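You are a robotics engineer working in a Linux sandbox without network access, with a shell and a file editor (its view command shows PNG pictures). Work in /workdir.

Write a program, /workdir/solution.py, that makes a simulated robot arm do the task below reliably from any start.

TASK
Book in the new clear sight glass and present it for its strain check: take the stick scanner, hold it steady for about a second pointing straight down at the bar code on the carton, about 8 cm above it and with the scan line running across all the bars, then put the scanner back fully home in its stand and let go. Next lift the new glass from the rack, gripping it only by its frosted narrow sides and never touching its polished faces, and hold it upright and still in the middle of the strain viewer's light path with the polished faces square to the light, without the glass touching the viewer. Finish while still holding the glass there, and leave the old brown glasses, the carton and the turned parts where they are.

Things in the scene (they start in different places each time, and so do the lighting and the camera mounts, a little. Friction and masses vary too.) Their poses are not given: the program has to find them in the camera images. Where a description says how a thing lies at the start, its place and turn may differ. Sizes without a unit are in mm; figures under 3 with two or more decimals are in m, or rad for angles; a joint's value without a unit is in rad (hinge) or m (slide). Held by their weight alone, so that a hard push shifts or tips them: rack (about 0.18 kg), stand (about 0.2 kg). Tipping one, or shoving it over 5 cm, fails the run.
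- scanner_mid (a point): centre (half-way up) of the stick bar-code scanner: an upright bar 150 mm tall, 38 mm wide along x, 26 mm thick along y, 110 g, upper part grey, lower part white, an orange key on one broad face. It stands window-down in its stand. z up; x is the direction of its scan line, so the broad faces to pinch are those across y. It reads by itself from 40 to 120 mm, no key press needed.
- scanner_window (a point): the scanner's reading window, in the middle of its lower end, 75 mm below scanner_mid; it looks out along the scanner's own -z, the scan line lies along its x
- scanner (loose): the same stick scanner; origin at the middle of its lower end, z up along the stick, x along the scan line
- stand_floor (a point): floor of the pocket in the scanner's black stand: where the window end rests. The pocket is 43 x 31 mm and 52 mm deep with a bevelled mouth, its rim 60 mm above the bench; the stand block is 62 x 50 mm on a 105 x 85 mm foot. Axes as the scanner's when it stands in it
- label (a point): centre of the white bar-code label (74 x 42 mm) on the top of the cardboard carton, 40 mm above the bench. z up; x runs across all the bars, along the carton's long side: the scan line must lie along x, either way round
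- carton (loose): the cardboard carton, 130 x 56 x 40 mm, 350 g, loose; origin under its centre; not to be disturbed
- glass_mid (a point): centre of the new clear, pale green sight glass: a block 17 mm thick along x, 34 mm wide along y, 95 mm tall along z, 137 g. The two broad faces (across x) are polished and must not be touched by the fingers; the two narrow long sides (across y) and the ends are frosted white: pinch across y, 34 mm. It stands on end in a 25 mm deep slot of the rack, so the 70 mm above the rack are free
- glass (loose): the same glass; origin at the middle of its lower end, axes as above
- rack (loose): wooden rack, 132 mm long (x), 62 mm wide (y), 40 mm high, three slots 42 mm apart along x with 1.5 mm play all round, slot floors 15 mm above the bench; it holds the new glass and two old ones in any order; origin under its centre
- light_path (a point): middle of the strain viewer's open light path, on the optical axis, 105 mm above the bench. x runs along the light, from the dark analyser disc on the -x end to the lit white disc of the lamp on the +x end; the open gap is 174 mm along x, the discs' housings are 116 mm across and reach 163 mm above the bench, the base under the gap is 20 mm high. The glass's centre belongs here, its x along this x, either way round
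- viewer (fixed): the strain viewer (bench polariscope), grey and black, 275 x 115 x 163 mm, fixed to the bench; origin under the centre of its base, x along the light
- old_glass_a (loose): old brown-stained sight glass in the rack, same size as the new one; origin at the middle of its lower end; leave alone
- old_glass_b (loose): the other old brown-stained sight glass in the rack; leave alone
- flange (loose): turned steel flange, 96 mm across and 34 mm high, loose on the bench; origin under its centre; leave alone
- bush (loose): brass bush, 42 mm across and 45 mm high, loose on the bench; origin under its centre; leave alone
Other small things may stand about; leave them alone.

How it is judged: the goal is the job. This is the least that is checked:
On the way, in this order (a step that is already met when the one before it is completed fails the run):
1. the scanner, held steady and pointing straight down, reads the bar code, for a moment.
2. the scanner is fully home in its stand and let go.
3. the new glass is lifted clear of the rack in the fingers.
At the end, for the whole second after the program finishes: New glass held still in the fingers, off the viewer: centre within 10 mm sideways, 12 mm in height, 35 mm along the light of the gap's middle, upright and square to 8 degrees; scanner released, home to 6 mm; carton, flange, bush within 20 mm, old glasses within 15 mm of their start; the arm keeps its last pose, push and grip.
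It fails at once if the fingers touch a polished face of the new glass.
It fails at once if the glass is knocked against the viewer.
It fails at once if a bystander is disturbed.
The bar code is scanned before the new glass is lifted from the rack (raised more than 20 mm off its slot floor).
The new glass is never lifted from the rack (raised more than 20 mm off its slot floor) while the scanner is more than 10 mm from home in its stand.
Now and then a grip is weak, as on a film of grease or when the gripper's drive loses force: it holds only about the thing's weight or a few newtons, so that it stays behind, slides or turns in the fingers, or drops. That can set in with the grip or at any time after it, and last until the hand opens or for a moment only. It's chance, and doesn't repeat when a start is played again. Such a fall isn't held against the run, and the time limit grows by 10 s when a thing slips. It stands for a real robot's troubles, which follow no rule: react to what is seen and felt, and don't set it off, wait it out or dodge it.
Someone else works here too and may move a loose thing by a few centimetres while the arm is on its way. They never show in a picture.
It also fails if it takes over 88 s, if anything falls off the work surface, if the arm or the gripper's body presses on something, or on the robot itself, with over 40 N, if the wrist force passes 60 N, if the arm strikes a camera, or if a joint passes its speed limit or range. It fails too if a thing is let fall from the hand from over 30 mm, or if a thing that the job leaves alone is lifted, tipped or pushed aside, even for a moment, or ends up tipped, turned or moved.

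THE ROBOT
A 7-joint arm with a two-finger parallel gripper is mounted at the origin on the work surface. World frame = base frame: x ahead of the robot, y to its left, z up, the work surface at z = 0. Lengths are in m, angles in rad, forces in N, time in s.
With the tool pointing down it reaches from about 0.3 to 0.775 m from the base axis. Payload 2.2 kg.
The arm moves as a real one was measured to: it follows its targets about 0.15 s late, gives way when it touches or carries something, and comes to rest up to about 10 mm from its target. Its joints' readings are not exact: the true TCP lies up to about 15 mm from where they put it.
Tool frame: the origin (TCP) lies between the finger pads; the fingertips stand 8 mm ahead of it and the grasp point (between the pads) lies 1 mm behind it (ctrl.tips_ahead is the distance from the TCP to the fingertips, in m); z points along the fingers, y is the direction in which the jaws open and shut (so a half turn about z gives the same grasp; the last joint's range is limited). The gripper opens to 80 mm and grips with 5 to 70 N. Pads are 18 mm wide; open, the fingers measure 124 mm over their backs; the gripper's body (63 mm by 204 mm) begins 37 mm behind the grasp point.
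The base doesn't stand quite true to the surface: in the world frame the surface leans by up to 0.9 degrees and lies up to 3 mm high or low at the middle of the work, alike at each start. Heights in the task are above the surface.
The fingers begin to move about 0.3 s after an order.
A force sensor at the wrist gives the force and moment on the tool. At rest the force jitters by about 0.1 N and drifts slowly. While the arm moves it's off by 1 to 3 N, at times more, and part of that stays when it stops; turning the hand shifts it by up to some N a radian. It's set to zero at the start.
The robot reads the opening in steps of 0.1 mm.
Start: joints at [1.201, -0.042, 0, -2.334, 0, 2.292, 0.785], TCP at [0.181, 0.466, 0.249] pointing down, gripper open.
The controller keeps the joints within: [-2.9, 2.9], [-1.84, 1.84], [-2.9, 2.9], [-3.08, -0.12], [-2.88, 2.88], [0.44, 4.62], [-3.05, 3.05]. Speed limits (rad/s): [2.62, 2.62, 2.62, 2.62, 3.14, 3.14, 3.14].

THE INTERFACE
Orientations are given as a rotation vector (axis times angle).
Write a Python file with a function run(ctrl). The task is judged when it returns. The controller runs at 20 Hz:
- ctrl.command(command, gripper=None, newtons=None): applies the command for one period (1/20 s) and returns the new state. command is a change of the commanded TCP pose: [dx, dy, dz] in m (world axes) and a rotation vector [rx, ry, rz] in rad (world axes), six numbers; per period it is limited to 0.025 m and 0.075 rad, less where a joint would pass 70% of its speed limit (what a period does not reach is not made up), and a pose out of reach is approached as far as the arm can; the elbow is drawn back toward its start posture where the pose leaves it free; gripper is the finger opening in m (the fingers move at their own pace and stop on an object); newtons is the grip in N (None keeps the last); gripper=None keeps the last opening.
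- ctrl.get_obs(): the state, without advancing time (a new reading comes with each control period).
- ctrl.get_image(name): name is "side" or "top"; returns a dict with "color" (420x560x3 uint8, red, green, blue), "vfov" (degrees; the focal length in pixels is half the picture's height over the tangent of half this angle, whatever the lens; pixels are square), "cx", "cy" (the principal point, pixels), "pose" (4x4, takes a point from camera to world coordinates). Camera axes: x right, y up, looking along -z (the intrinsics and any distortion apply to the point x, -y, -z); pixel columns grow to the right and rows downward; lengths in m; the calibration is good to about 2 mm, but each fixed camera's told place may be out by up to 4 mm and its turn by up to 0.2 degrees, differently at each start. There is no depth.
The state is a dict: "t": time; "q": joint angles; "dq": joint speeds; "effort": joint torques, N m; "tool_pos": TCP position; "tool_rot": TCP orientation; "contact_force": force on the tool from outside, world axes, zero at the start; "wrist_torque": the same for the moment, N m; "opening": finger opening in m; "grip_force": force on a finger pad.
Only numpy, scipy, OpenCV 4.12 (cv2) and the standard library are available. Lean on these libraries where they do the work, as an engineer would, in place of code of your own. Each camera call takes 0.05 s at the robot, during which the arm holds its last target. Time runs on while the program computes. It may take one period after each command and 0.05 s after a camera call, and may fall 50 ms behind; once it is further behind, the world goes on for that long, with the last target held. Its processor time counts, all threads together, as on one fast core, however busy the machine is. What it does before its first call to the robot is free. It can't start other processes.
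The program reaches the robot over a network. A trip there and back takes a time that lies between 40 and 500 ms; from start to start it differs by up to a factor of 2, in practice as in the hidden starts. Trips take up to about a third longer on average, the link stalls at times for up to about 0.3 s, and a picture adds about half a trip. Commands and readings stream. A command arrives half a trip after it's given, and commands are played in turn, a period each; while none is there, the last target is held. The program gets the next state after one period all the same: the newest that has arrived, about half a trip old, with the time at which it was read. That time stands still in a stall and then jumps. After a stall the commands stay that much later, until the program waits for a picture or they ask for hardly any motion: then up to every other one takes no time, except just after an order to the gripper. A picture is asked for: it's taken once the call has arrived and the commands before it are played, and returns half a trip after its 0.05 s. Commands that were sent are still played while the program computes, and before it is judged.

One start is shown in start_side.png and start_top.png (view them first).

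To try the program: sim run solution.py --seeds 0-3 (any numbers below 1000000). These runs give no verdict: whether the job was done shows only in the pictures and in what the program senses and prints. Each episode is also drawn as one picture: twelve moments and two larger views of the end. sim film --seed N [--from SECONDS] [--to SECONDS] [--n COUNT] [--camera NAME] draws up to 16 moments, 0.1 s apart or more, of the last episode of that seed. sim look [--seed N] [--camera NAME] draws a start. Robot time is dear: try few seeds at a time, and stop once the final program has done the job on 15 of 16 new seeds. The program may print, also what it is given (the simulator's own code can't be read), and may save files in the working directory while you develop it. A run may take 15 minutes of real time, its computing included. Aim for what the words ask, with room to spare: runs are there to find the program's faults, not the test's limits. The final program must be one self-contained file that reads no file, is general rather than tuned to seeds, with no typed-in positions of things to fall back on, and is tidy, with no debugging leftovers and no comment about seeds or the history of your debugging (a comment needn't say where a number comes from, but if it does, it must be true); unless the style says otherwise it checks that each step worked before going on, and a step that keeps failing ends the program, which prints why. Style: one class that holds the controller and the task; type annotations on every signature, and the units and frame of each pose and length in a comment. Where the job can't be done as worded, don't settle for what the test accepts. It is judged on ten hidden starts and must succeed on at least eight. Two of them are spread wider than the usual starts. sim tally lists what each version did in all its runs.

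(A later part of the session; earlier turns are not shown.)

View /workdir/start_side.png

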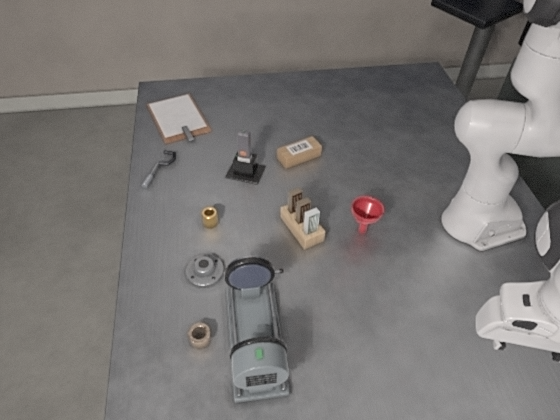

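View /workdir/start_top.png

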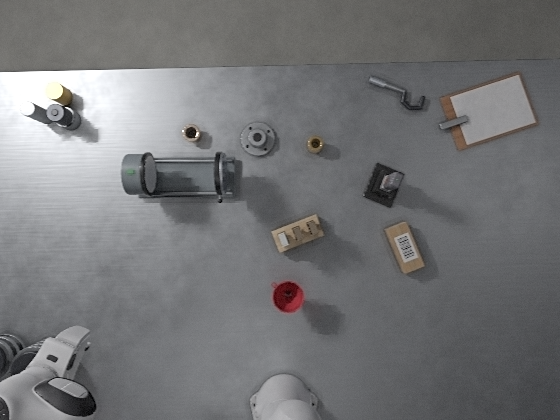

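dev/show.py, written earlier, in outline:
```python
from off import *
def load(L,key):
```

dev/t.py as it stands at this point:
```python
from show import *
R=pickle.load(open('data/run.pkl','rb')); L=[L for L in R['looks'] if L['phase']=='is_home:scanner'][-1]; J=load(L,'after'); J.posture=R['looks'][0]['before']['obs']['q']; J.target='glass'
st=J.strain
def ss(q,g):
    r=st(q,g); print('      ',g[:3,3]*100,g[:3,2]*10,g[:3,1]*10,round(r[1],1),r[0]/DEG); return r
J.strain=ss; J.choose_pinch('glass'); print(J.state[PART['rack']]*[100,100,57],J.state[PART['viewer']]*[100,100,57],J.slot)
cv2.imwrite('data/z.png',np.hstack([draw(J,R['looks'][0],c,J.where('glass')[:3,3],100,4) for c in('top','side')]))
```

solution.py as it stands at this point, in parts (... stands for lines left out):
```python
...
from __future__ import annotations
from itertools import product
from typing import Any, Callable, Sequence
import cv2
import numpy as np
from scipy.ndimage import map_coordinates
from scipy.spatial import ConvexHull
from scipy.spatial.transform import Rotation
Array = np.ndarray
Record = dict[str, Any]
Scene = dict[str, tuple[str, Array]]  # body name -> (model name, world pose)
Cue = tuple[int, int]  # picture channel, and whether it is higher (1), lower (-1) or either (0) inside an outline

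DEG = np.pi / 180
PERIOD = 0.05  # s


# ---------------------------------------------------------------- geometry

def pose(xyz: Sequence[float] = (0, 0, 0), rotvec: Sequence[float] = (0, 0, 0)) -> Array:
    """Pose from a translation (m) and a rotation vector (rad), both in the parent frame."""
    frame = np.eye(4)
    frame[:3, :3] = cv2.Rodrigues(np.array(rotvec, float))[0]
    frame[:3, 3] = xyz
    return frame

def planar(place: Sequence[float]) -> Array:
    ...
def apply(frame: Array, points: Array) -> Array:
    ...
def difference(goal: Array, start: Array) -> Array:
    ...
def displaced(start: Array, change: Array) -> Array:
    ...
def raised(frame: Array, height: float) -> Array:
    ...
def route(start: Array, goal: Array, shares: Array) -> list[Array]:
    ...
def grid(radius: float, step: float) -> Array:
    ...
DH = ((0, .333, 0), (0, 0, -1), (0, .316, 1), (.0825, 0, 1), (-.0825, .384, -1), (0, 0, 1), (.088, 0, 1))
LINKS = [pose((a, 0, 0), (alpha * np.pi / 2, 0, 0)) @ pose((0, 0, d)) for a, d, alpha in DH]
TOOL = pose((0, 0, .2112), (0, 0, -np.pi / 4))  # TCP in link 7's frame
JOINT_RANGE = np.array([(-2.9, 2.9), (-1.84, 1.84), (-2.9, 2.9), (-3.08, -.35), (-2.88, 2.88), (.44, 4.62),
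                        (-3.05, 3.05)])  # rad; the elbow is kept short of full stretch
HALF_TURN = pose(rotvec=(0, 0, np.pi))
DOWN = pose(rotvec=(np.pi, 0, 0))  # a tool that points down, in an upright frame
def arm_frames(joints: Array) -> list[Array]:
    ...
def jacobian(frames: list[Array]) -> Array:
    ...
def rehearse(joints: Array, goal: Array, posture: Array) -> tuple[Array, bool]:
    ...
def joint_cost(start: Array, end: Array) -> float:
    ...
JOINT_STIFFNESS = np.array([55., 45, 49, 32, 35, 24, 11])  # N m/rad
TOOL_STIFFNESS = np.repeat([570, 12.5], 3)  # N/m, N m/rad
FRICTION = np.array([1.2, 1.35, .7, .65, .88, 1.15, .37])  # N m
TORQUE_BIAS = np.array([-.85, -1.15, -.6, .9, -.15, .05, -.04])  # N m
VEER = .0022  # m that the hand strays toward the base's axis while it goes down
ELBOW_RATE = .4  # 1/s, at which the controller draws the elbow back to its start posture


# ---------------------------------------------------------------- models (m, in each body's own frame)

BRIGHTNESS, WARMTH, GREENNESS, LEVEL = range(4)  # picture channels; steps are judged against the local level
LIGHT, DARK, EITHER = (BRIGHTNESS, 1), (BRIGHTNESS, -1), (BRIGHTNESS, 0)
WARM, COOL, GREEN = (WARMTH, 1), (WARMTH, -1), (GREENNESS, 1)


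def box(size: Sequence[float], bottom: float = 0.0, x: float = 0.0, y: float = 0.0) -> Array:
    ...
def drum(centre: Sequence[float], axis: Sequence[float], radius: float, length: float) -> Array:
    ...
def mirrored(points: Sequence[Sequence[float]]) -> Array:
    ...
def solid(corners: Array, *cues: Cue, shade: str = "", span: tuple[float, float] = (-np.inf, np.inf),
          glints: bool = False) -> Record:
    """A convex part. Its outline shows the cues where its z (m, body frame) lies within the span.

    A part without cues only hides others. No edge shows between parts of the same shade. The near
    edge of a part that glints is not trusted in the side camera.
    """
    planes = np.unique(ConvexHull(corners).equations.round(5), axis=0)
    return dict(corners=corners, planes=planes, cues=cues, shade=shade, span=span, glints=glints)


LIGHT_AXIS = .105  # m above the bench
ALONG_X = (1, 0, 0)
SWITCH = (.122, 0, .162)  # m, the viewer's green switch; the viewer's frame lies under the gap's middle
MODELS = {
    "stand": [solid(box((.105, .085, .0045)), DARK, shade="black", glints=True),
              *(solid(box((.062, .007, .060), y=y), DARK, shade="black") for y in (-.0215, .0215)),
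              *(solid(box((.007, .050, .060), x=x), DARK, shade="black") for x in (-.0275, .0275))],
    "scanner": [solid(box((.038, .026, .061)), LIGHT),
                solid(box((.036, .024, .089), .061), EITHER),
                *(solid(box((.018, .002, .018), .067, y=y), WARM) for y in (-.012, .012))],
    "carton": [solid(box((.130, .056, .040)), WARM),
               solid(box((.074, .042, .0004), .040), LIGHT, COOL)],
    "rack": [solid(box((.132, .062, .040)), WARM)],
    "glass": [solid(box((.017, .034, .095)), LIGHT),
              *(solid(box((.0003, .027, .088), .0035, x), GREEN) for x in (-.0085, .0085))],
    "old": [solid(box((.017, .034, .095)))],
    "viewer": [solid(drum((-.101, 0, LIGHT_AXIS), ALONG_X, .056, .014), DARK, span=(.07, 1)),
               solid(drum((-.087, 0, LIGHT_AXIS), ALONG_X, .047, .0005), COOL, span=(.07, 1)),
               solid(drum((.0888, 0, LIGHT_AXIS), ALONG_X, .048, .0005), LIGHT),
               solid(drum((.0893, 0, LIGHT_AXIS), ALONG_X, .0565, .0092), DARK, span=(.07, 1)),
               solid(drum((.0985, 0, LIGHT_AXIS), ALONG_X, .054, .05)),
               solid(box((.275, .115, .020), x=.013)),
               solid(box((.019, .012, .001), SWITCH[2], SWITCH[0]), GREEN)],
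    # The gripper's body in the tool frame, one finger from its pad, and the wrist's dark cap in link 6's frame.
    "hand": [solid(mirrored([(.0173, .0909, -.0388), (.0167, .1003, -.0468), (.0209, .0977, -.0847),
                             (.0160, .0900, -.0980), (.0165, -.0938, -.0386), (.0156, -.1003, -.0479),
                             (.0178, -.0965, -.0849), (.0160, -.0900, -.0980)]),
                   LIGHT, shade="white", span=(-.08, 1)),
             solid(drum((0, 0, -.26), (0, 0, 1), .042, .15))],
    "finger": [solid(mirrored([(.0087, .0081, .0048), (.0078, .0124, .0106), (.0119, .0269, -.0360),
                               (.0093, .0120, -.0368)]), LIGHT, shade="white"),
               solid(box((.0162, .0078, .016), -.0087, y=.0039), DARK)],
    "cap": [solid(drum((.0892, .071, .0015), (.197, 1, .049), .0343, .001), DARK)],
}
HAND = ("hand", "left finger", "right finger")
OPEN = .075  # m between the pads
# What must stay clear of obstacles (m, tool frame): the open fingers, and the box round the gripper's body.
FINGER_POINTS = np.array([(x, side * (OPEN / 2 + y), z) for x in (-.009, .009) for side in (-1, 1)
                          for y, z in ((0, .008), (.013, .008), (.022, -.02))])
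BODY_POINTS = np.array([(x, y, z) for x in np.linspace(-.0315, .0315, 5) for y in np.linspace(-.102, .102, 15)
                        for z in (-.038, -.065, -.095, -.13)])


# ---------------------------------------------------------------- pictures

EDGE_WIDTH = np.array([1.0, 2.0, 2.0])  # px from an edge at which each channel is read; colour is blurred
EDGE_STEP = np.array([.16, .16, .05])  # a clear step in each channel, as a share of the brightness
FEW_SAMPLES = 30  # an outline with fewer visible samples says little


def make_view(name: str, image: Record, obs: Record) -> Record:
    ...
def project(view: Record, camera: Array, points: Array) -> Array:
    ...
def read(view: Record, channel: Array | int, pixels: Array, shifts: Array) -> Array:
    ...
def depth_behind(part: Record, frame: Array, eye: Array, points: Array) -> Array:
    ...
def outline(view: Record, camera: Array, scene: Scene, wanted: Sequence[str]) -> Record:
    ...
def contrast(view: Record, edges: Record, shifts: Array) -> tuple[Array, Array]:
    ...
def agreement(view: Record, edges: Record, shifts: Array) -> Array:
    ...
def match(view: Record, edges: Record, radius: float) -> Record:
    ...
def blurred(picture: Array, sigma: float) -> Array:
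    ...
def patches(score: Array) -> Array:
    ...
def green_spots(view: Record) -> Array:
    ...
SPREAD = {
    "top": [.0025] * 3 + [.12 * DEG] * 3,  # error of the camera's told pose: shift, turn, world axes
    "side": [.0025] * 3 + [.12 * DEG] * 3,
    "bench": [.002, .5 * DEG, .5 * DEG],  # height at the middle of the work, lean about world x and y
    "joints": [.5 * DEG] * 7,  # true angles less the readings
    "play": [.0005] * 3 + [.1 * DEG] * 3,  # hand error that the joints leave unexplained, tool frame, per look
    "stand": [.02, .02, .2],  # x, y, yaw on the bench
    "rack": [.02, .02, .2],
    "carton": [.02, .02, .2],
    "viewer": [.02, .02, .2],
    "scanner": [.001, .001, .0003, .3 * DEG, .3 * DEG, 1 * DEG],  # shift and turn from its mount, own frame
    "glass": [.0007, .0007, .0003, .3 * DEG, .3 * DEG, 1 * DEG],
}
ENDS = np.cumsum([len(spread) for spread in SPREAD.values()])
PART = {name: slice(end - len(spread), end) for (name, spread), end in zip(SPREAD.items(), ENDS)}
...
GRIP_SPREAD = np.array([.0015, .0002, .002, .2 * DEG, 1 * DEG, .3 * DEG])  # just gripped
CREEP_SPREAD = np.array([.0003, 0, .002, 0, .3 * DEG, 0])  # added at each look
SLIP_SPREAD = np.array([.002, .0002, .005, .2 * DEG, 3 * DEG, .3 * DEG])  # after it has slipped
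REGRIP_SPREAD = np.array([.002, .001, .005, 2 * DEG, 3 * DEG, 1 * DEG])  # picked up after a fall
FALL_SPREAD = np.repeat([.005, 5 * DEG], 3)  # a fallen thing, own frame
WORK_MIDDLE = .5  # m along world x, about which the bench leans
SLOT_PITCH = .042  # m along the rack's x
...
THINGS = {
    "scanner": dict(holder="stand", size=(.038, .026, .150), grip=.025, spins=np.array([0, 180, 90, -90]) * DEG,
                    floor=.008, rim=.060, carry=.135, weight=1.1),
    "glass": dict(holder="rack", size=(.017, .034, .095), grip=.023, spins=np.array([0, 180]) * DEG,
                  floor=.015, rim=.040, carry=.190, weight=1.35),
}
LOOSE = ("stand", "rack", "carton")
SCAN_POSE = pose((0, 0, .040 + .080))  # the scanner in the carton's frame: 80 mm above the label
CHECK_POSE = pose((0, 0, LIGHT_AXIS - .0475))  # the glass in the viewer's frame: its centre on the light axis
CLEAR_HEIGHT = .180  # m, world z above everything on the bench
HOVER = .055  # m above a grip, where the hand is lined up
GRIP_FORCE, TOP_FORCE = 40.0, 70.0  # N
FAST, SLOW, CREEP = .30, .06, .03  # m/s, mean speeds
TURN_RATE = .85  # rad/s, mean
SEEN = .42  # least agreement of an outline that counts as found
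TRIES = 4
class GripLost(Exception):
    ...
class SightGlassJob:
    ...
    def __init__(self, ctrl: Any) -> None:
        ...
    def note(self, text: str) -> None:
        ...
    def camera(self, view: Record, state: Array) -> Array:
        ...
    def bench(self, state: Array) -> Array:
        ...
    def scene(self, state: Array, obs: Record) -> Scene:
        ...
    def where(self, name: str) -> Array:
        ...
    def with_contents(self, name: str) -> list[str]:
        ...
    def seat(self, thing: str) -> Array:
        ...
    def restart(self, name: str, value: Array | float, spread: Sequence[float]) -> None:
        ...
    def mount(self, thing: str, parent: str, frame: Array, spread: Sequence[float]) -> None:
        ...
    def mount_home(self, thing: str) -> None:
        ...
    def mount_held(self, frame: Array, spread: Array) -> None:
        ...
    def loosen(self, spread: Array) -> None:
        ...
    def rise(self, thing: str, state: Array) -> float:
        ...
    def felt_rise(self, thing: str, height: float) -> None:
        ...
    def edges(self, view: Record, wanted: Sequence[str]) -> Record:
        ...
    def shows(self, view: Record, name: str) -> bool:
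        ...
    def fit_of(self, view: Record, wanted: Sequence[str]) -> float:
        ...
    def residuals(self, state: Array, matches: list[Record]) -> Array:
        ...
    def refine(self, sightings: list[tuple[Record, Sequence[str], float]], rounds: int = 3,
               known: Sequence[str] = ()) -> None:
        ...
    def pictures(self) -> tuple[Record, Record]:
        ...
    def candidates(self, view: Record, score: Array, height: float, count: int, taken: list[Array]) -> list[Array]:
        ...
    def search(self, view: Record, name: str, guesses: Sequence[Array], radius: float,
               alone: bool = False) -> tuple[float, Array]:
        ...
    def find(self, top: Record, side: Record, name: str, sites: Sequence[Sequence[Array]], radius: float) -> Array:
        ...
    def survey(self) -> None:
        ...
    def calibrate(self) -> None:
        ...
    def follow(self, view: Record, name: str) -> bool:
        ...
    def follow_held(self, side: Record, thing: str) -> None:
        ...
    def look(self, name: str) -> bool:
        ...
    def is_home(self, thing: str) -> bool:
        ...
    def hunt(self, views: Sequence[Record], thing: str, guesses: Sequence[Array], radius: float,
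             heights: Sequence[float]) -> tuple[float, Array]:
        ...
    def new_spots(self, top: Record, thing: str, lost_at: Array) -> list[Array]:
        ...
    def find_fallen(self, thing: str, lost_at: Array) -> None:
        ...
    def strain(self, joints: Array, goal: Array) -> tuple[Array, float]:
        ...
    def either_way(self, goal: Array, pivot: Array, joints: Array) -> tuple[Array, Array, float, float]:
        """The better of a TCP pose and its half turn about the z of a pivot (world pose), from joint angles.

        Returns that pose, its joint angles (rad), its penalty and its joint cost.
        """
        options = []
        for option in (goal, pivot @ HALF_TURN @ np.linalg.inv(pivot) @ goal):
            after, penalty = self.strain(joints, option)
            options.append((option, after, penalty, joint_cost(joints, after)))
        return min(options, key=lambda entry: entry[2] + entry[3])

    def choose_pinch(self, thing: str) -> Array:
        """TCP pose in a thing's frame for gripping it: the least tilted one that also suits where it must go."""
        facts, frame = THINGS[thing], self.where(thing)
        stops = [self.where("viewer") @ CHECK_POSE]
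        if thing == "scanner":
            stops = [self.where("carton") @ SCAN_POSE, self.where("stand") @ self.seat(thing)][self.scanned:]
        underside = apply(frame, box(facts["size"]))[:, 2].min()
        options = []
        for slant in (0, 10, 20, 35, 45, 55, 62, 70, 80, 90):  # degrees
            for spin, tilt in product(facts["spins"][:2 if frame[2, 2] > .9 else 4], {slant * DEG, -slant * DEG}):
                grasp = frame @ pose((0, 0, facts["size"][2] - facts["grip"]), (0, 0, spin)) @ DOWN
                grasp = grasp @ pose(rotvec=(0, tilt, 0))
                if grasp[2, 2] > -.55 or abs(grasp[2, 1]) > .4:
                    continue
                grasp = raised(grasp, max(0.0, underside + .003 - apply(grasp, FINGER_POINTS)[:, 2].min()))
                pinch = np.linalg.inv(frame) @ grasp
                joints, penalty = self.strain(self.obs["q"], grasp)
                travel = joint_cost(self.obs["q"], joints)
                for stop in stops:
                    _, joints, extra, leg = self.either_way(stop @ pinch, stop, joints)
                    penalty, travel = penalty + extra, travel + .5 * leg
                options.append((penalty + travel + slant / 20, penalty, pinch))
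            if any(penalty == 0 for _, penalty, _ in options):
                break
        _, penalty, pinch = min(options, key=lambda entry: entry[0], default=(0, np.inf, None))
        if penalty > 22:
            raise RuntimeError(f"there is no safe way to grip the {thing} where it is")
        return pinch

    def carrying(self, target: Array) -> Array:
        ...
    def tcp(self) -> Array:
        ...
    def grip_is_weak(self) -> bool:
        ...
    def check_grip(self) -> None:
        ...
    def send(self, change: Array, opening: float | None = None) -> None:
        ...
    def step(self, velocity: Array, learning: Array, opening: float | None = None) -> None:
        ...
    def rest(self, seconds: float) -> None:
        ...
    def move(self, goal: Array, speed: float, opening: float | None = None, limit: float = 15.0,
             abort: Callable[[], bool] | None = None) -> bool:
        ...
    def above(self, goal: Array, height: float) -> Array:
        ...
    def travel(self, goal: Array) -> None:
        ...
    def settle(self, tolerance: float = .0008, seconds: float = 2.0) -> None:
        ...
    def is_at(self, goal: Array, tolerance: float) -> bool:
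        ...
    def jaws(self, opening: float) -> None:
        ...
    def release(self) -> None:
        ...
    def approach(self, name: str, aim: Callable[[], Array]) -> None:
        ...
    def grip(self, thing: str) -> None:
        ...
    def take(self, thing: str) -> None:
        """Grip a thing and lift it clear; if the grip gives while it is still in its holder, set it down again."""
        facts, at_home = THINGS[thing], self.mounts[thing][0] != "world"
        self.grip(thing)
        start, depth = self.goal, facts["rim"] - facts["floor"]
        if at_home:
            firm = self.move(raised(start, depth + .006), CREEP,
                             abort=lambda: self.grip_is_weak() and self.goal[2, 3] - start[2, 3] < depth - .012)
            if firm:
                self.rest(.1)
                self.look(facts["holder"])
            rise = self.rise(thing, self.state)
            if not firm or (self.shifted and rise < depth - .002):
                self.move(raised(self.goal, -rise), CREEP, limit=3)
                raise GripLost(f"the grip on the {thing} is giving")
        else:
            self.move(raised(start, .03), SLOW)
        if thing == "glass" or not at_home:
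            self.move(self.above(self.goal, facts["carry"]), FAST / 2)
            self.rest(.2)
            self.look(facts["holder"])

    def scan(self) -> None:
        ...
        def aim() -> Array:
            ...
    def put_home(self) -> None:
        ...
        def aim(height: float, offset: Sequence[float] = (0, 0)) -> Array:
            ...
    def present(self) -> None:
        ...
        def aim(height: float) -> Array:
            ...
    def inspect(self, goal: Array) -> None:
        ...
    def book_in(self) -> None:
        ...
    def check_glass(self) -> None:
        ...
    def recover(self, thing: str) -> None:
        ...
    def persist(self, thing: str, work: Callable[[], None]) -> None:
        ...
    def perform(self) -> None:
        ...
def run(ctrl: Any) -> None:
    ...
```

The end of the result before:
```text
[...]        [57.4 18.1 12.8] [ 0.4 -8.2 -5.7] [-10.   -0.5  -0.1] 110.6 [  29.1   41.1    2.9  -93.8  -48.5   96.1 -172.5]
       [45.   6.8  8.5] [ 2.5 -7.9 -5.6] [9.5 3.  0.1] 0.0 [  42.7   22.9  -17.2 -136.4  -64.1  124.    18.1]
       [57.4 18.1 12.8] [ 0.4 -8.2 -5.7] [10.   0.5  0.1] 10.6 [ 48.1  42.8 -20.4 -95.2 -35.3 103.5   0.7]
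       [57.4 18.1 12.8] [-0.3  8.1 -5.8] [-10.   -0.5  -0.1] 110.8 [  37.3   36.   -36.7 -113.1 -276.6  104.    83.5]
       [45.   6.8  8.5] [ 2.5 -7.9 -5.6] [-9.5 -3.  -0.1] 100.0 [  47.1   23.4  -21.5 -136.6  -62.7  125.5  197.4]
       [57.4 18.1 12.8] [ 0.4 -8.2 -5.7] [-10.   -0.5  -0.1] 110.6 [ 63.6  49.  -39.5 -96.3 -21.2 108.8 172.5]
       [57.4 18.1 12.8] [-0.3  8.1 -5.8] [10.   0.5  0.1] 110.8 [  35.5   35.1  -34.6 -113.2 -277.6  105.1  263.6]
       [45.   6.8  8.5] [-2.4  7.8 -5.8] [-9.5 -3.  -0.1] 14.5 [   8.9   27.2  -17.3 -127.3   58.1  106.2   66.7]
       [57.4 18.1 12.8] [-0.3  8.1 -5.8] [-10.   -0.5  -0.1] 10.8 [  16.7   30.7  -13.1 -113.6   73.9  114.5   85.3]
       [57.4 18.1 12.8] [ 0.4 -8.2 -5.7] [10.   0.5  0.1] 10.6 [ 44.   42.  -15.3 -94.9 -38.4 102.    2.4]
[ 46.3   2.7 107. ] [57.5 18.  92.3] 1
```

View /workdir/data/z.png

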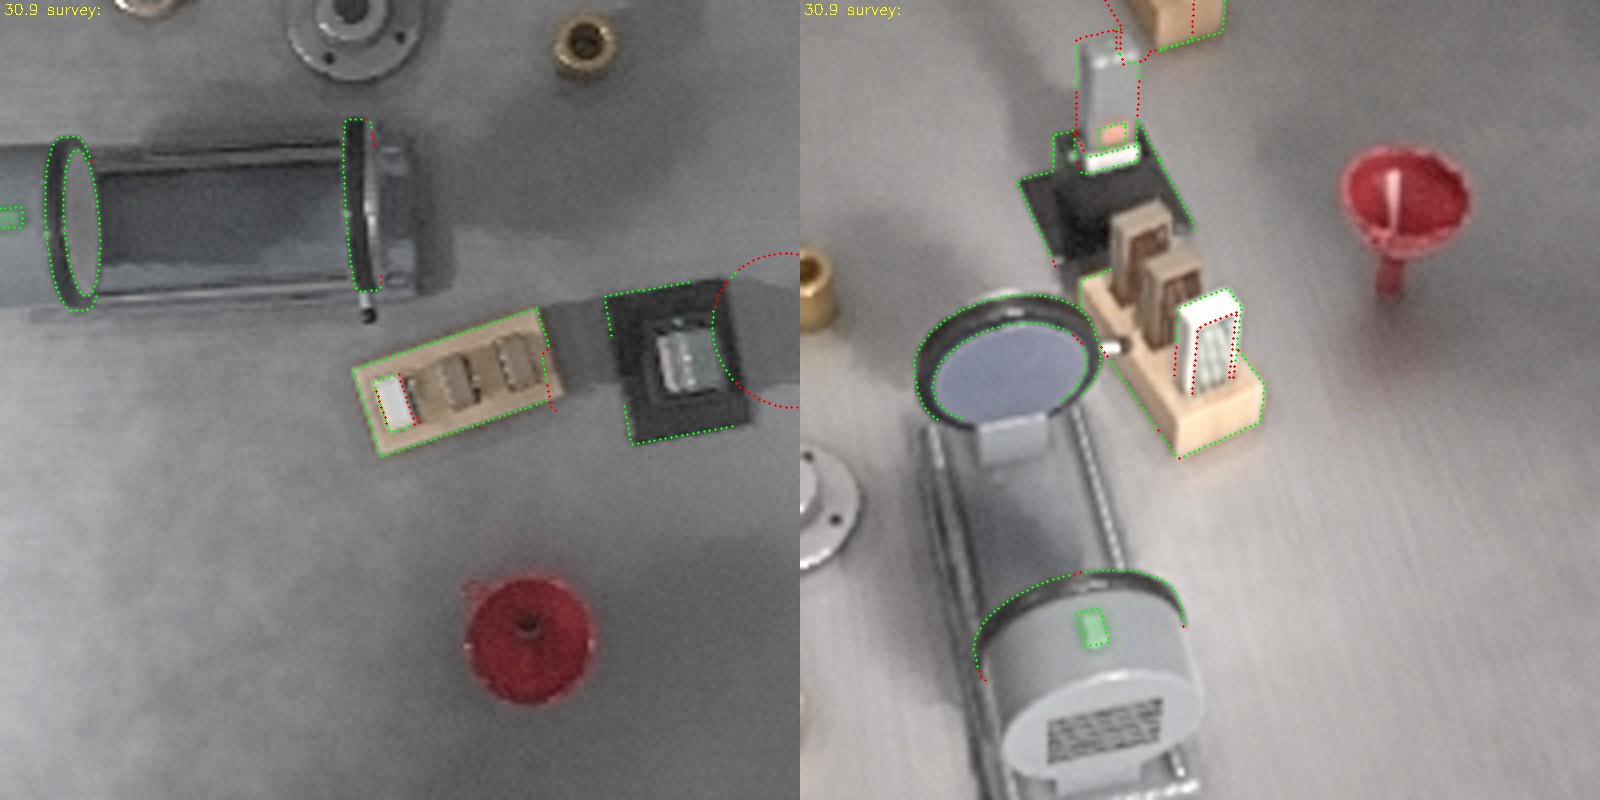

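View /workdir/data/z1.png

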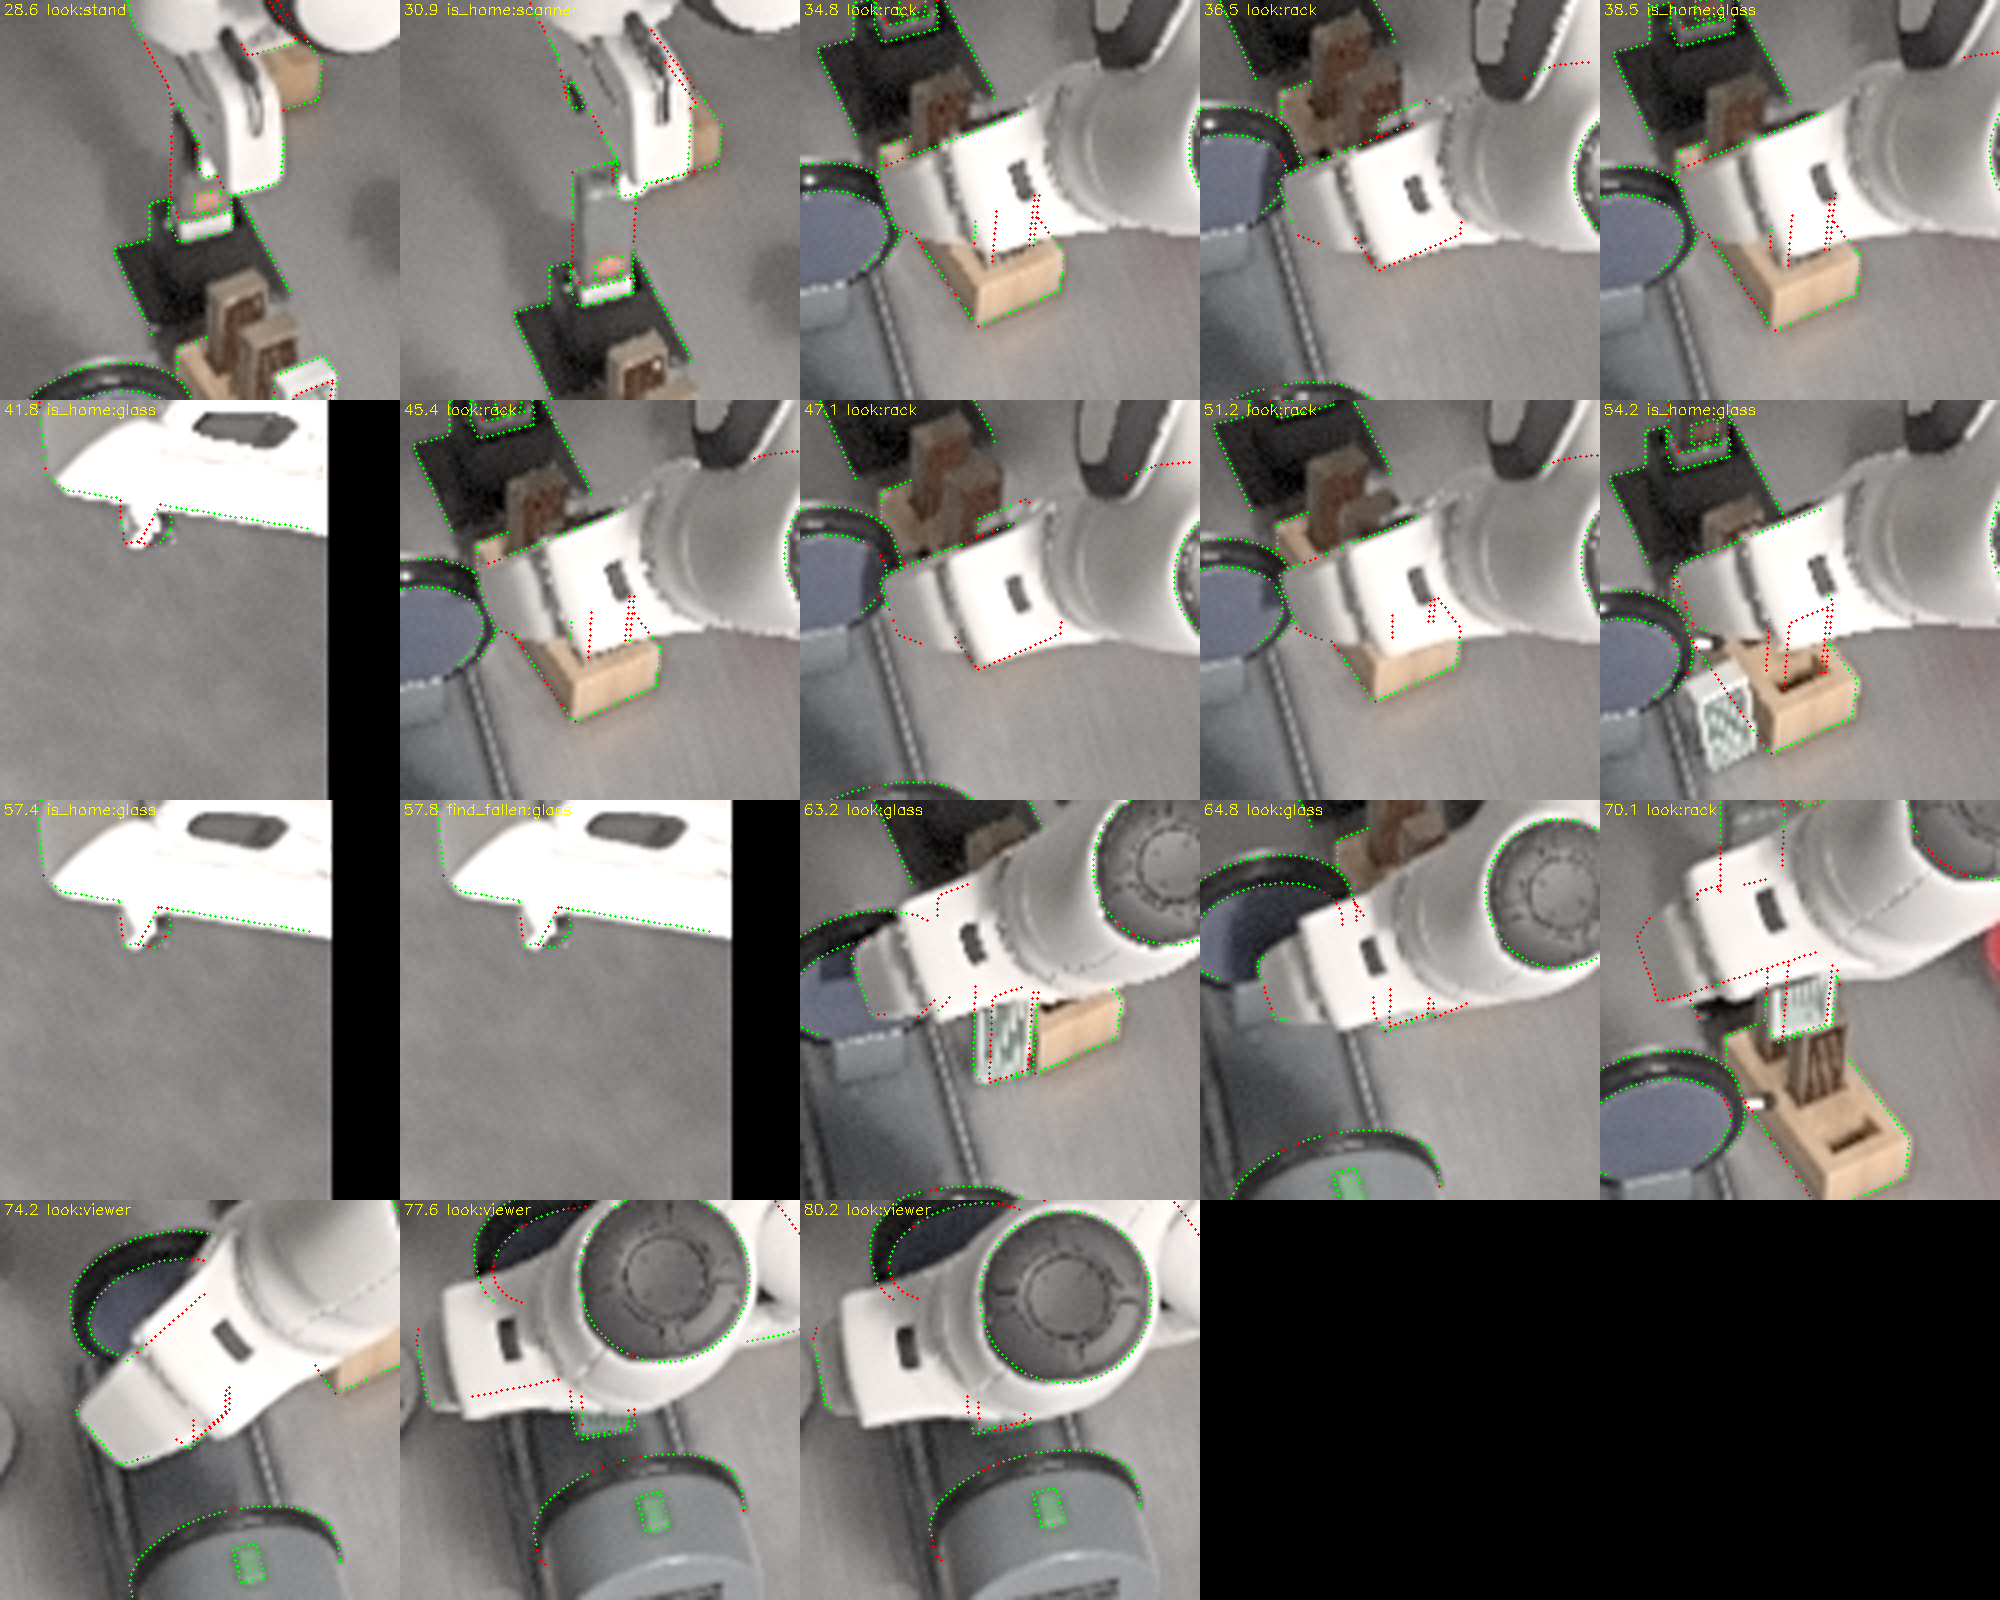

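```bash
cd /workdir && export OMP_NUM_THREADS=1; cat > dev/t.py <<'E'
from show import *
import solution
from scipy.optimize import least_squares
R=pickle.load(open('data/run448490.pkl','rb')); L=R['looks'][0]; J=load(L,'after'); V=J.pictures(); c=J.where('glass')[:3,3]
K=load([L for L in R['looks'] if L['phase']=='is_home:scanner'][-1],'after'); c=K.where('glass')[:3,3]
px=[project(v,K.camera(v,K.state),c).round()-100+np.array(p)/4-.5 for v,p in zip(V,((369,315),(1121-800,346)))]
r=least_squares(lambda p:np.concatenate([project(v,K.camera(v,K.state),p)-u for v,u in zip(V,px)]),c); print(apply(np.linalg.inv(K.where('viewer')),r.x)*1e3,r.fun)
MODELS['viewer'].append(solid(drum((-.094,.05,.105),(0,1,0),.007,.03),EITHER))
T=[]
for f,cc in list(starts())[:36:3]:
    J=SightGlassJob(cc); J.survey(); L=dict(top=cc.i['top'],side=cc.i['side'],phase='')
    T.append(np.vstack([draw(J,L,c,apply(J.where('viewer'),np.array([-.094,0,.105])),55,3) for c in('top','side')]))
cv2.imwrite('data/z.png',np.vstack([np.hstack(T[:6]),np.hstack(T[6:])]))
MODELS['hand'][1]=solid(drum((0, 0, -.27), (0, 0, 1), .046, .165),EITHER)
MODELS['hand'].append(solid(box((.063,.15,.05),-.125),EITHER))
T=[draw(J,L,'side',J.where('hand')[:3,3]+[0,0,.06],70,3) for L in R['looks'][1:] for J in [load(L,'after')]]
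T=[T[i] for i in (0,1,4,6,9,10,18,20,21,22)]
cv2.imwrite('data/z1.png',np.vstack([np.hstack(T[:5]),np.hstack(T[5:])]))
E
python3 dev/t.py
```

View /workdir/data/z.png

View /workdir/data/z1.png

```text
[-93.6  70.7 104.2] [ 0.1 -0.3  0.3  0. ]
```

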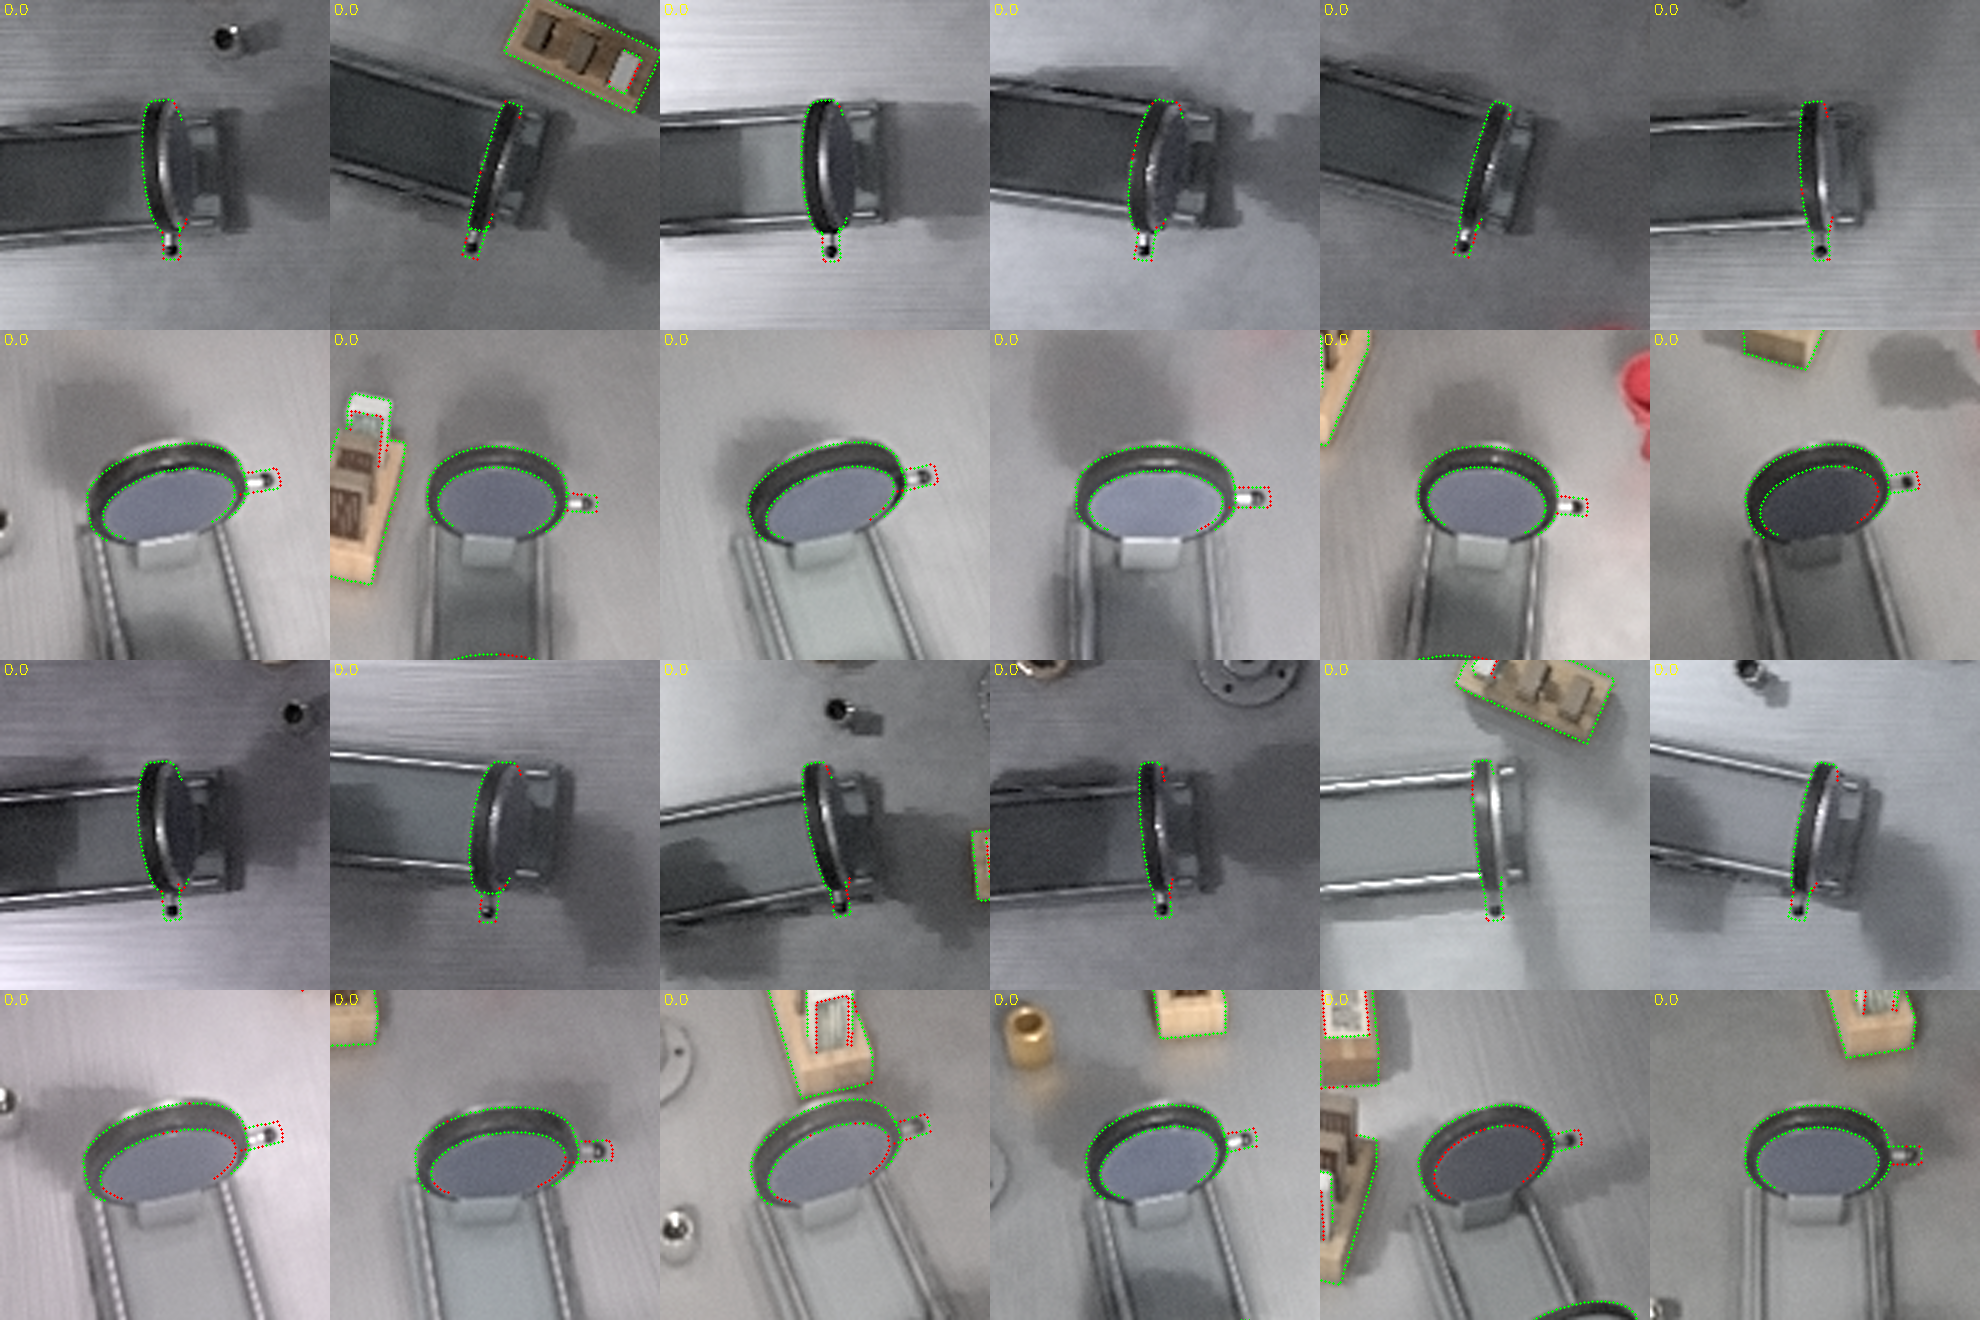

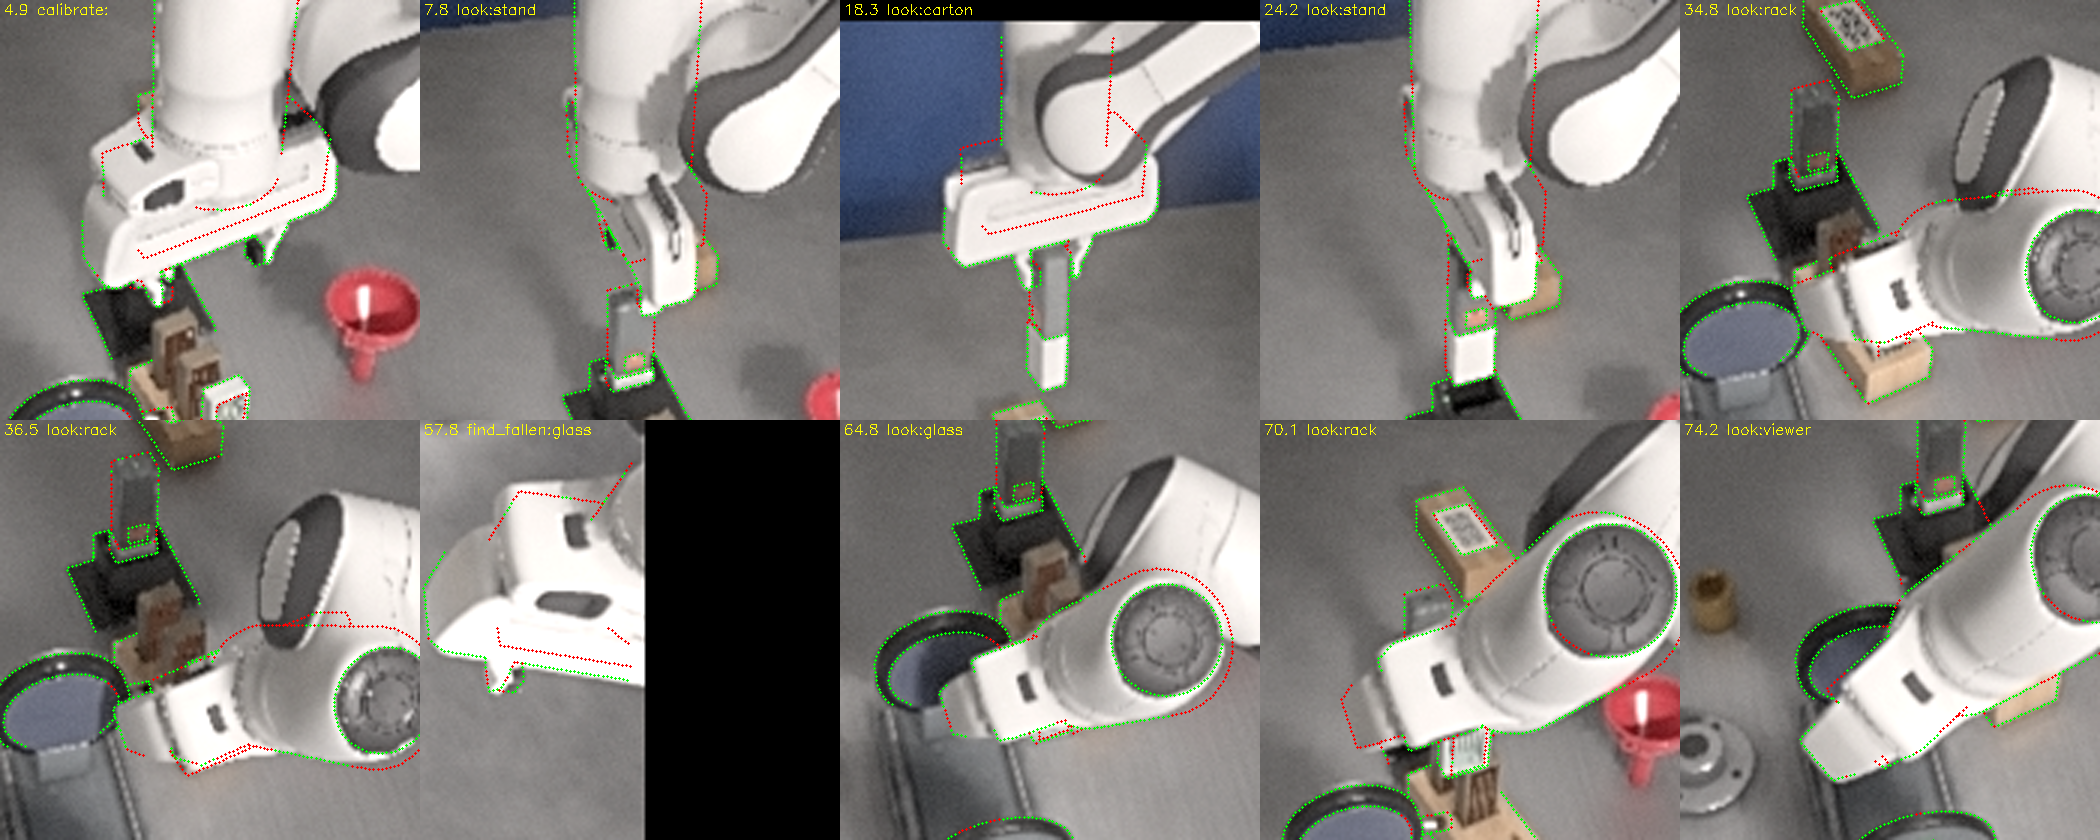

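```bash
cd /workdir && export OMP_NUM_THREADS=1; cp solution.py dev/v13.py; python3 - <<'E'
s=open('solution.py').read()
def rep(a,b):
    global s
    assert s.count(a)==1,(a,s.count(a)); s=s.replace(a,b)
rep('''               solid(drum((.0888, 0''','''               solid(drum((-.094, .05, LIGHT_AXIS), (0, 1, 0), .006, .027)),
               solid(drum((.0888, 0''')
rep('''             solid(drum((0, 0, -.26), (0, 0, 1), .042, .15))],''','''             solid(box((.068, .082, .040), -.125, y=.041)),
             solid(drum((0, 0, -.26), (0, 0, 1), .045, .155))],''')
rep("OPEN = .075","OPEN = .058")
a=s.index('# What must stay clear'); b=s.index('\n\n# ------------------------------------------------------------'+'---- pictures')
s=s[:a]+'''# What must stay clear of obstacles (m, tool frame): the open fingers, and the gripper's tapering body.
FINGER_POINTS = np.array([(x, side * (OPEN / 2 + y), z) for x in (-.01, 0, .01) for side in (-1, 1) for y, z in
                          ((0, .008), (.013, .008), (.017, -.003), (.020, -.014), (.024, -.025), (.027, -.036))])
BODY_POINTS = np.array([(x, y, z) for across, along, z in ((.019, .095, -.038), (.022, .102, -.047), (.027, .102, -.065),
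                                                           (.032, .102, -.095), (.034, .090, -.130))
                        for x in np.linspace(-across, across, 5) for y in np.linspace(-along, along, 15)])
'''.replace("((.019, .095, -.038), (.022, .102, -.047), (.027, .102, -.065),\n                                                           (.032","(\n                            (.019, .095, -.038), (.022, .102, -.047), (.027, .102, -.065), (.032").replace("(.034, .090, -.130))","\n                            (.034, .090, -.130))").replace(", \n",",\n")+s[b:]
a=s.index('BODY_POINTS = '); b=s.index('\n\n# ------------------------------------------------------------'+'---- pictures')
s=s[:a]+'''BODY_SLICES = ((.019, .095, -.038), (.022, .102, -.047), (.027, .102, -.065), (.032, .102, -.095), (.034, .090, -.130))
BODY_POINTS = np.array([np.multiply(corner, (x, y, 1)) for corner in BODY_SLICES
                        for x in np.linspace(-1, 1, 5) for y in np.linspace(-1, 1, 15)])
'''+s[b:]
rep('''            for spin, tilt in product(facts["spins"][:2 if frame[2, 2] > .9 else 4], {slant * DEG, -slant * DEG}):
                grasp = frame @ pose((0, 0, facts["size"][2] - facts["grip"]), (0, 0, spin)) @ DOWN
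''','''            for spin, tilt, higher in product(spins, {slant * DEG, -slant * DEG}, (0, .010)):
                grasp = frame @ pose((0, 0, facts["size"][2] - facts["grip"] + higher), (0, 0, spin)) @ DOWN
''')
rep('''        options = []
        for slant in''','''        options, spins = [], facts["spins"][:2 if frame[2, 2] > .9 else 4]
        for slant in''')
rep("options.append((penalty + travel + slant / 20, penalty, pinch))","options.append((penalty + travel + slant / 8 + 150 * higher, penalty, pinch))")
rep('''            rise = self.rise(thing, self.state)
            if not firm or (self.shifted and rise < depth - .002):
                self.move(raised(self.goal, -rise), CREEP, limit=3)
                raise GripLost(f"the grip on the {thing} is giving")
''','''            if not firm or (self.shifted and self.rise(thing, self.state) < depth - .002):
                self.move(start, CREEP, limit=3)
                if self.goal[2, 3] - start[2, 3] < depth - .005:  # higher up it has met the rim: do not let go there
                    raise GripLost(f"the grip on the {thing} is giving")
''')
open('solution.py','w').write(s)
E
awk 'length>120{print FILENAME": "FNR}' solution.py
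cat > dev/pinch.py <<'E'
from show import *
for f,c in starts():
    J=SightGlassJob(c); J.survey(); out=[]
    for th in ('scanner','glass'):
        J.target=th; t=time.time(); p=J.choose_pinch(th); t=time.time()-t; g=J.where(th)@p; pen=J.strain(J.obs['q'],g)[1]
        out.append(f"{th} tilt {np.arccos(min(1,-g[2,2]))/DEG:.0f} toward y {-g[1,2]:+.1f} z {p[2,3]*1e3:.0f} pen {pen:.1f} {t:.1f}s")
    if any('tilt 0' not in o and 'tilt 1 ' not in o or 'pen 0.0' not in o for o in out) or 'z 72' not in out[1] or 'z 125' not in out[0]: print(f,*out)
E
python3 dev/pinch.py
```

```text
data/cap36.pkl scanner tilt 1 toward y +0.0 z 125 pen 0.0 0.1s glass tilt 1 toward y +0.0 z 72 pen 0.3 0.3s
data/run448490.pkl scanner tilt 1 toward y +0.0 z 125 pen 0.0 0.1s glass tilt 36 toward y +0.6 z 72 pen 0.8 1.0s
data/run461492.pkl scanner tilt 1 toward y +0.0 z 125 pen 0.0 0.1s glass tilt 0 toward y +0.0 z 72 pen 1.4 0.2s
```

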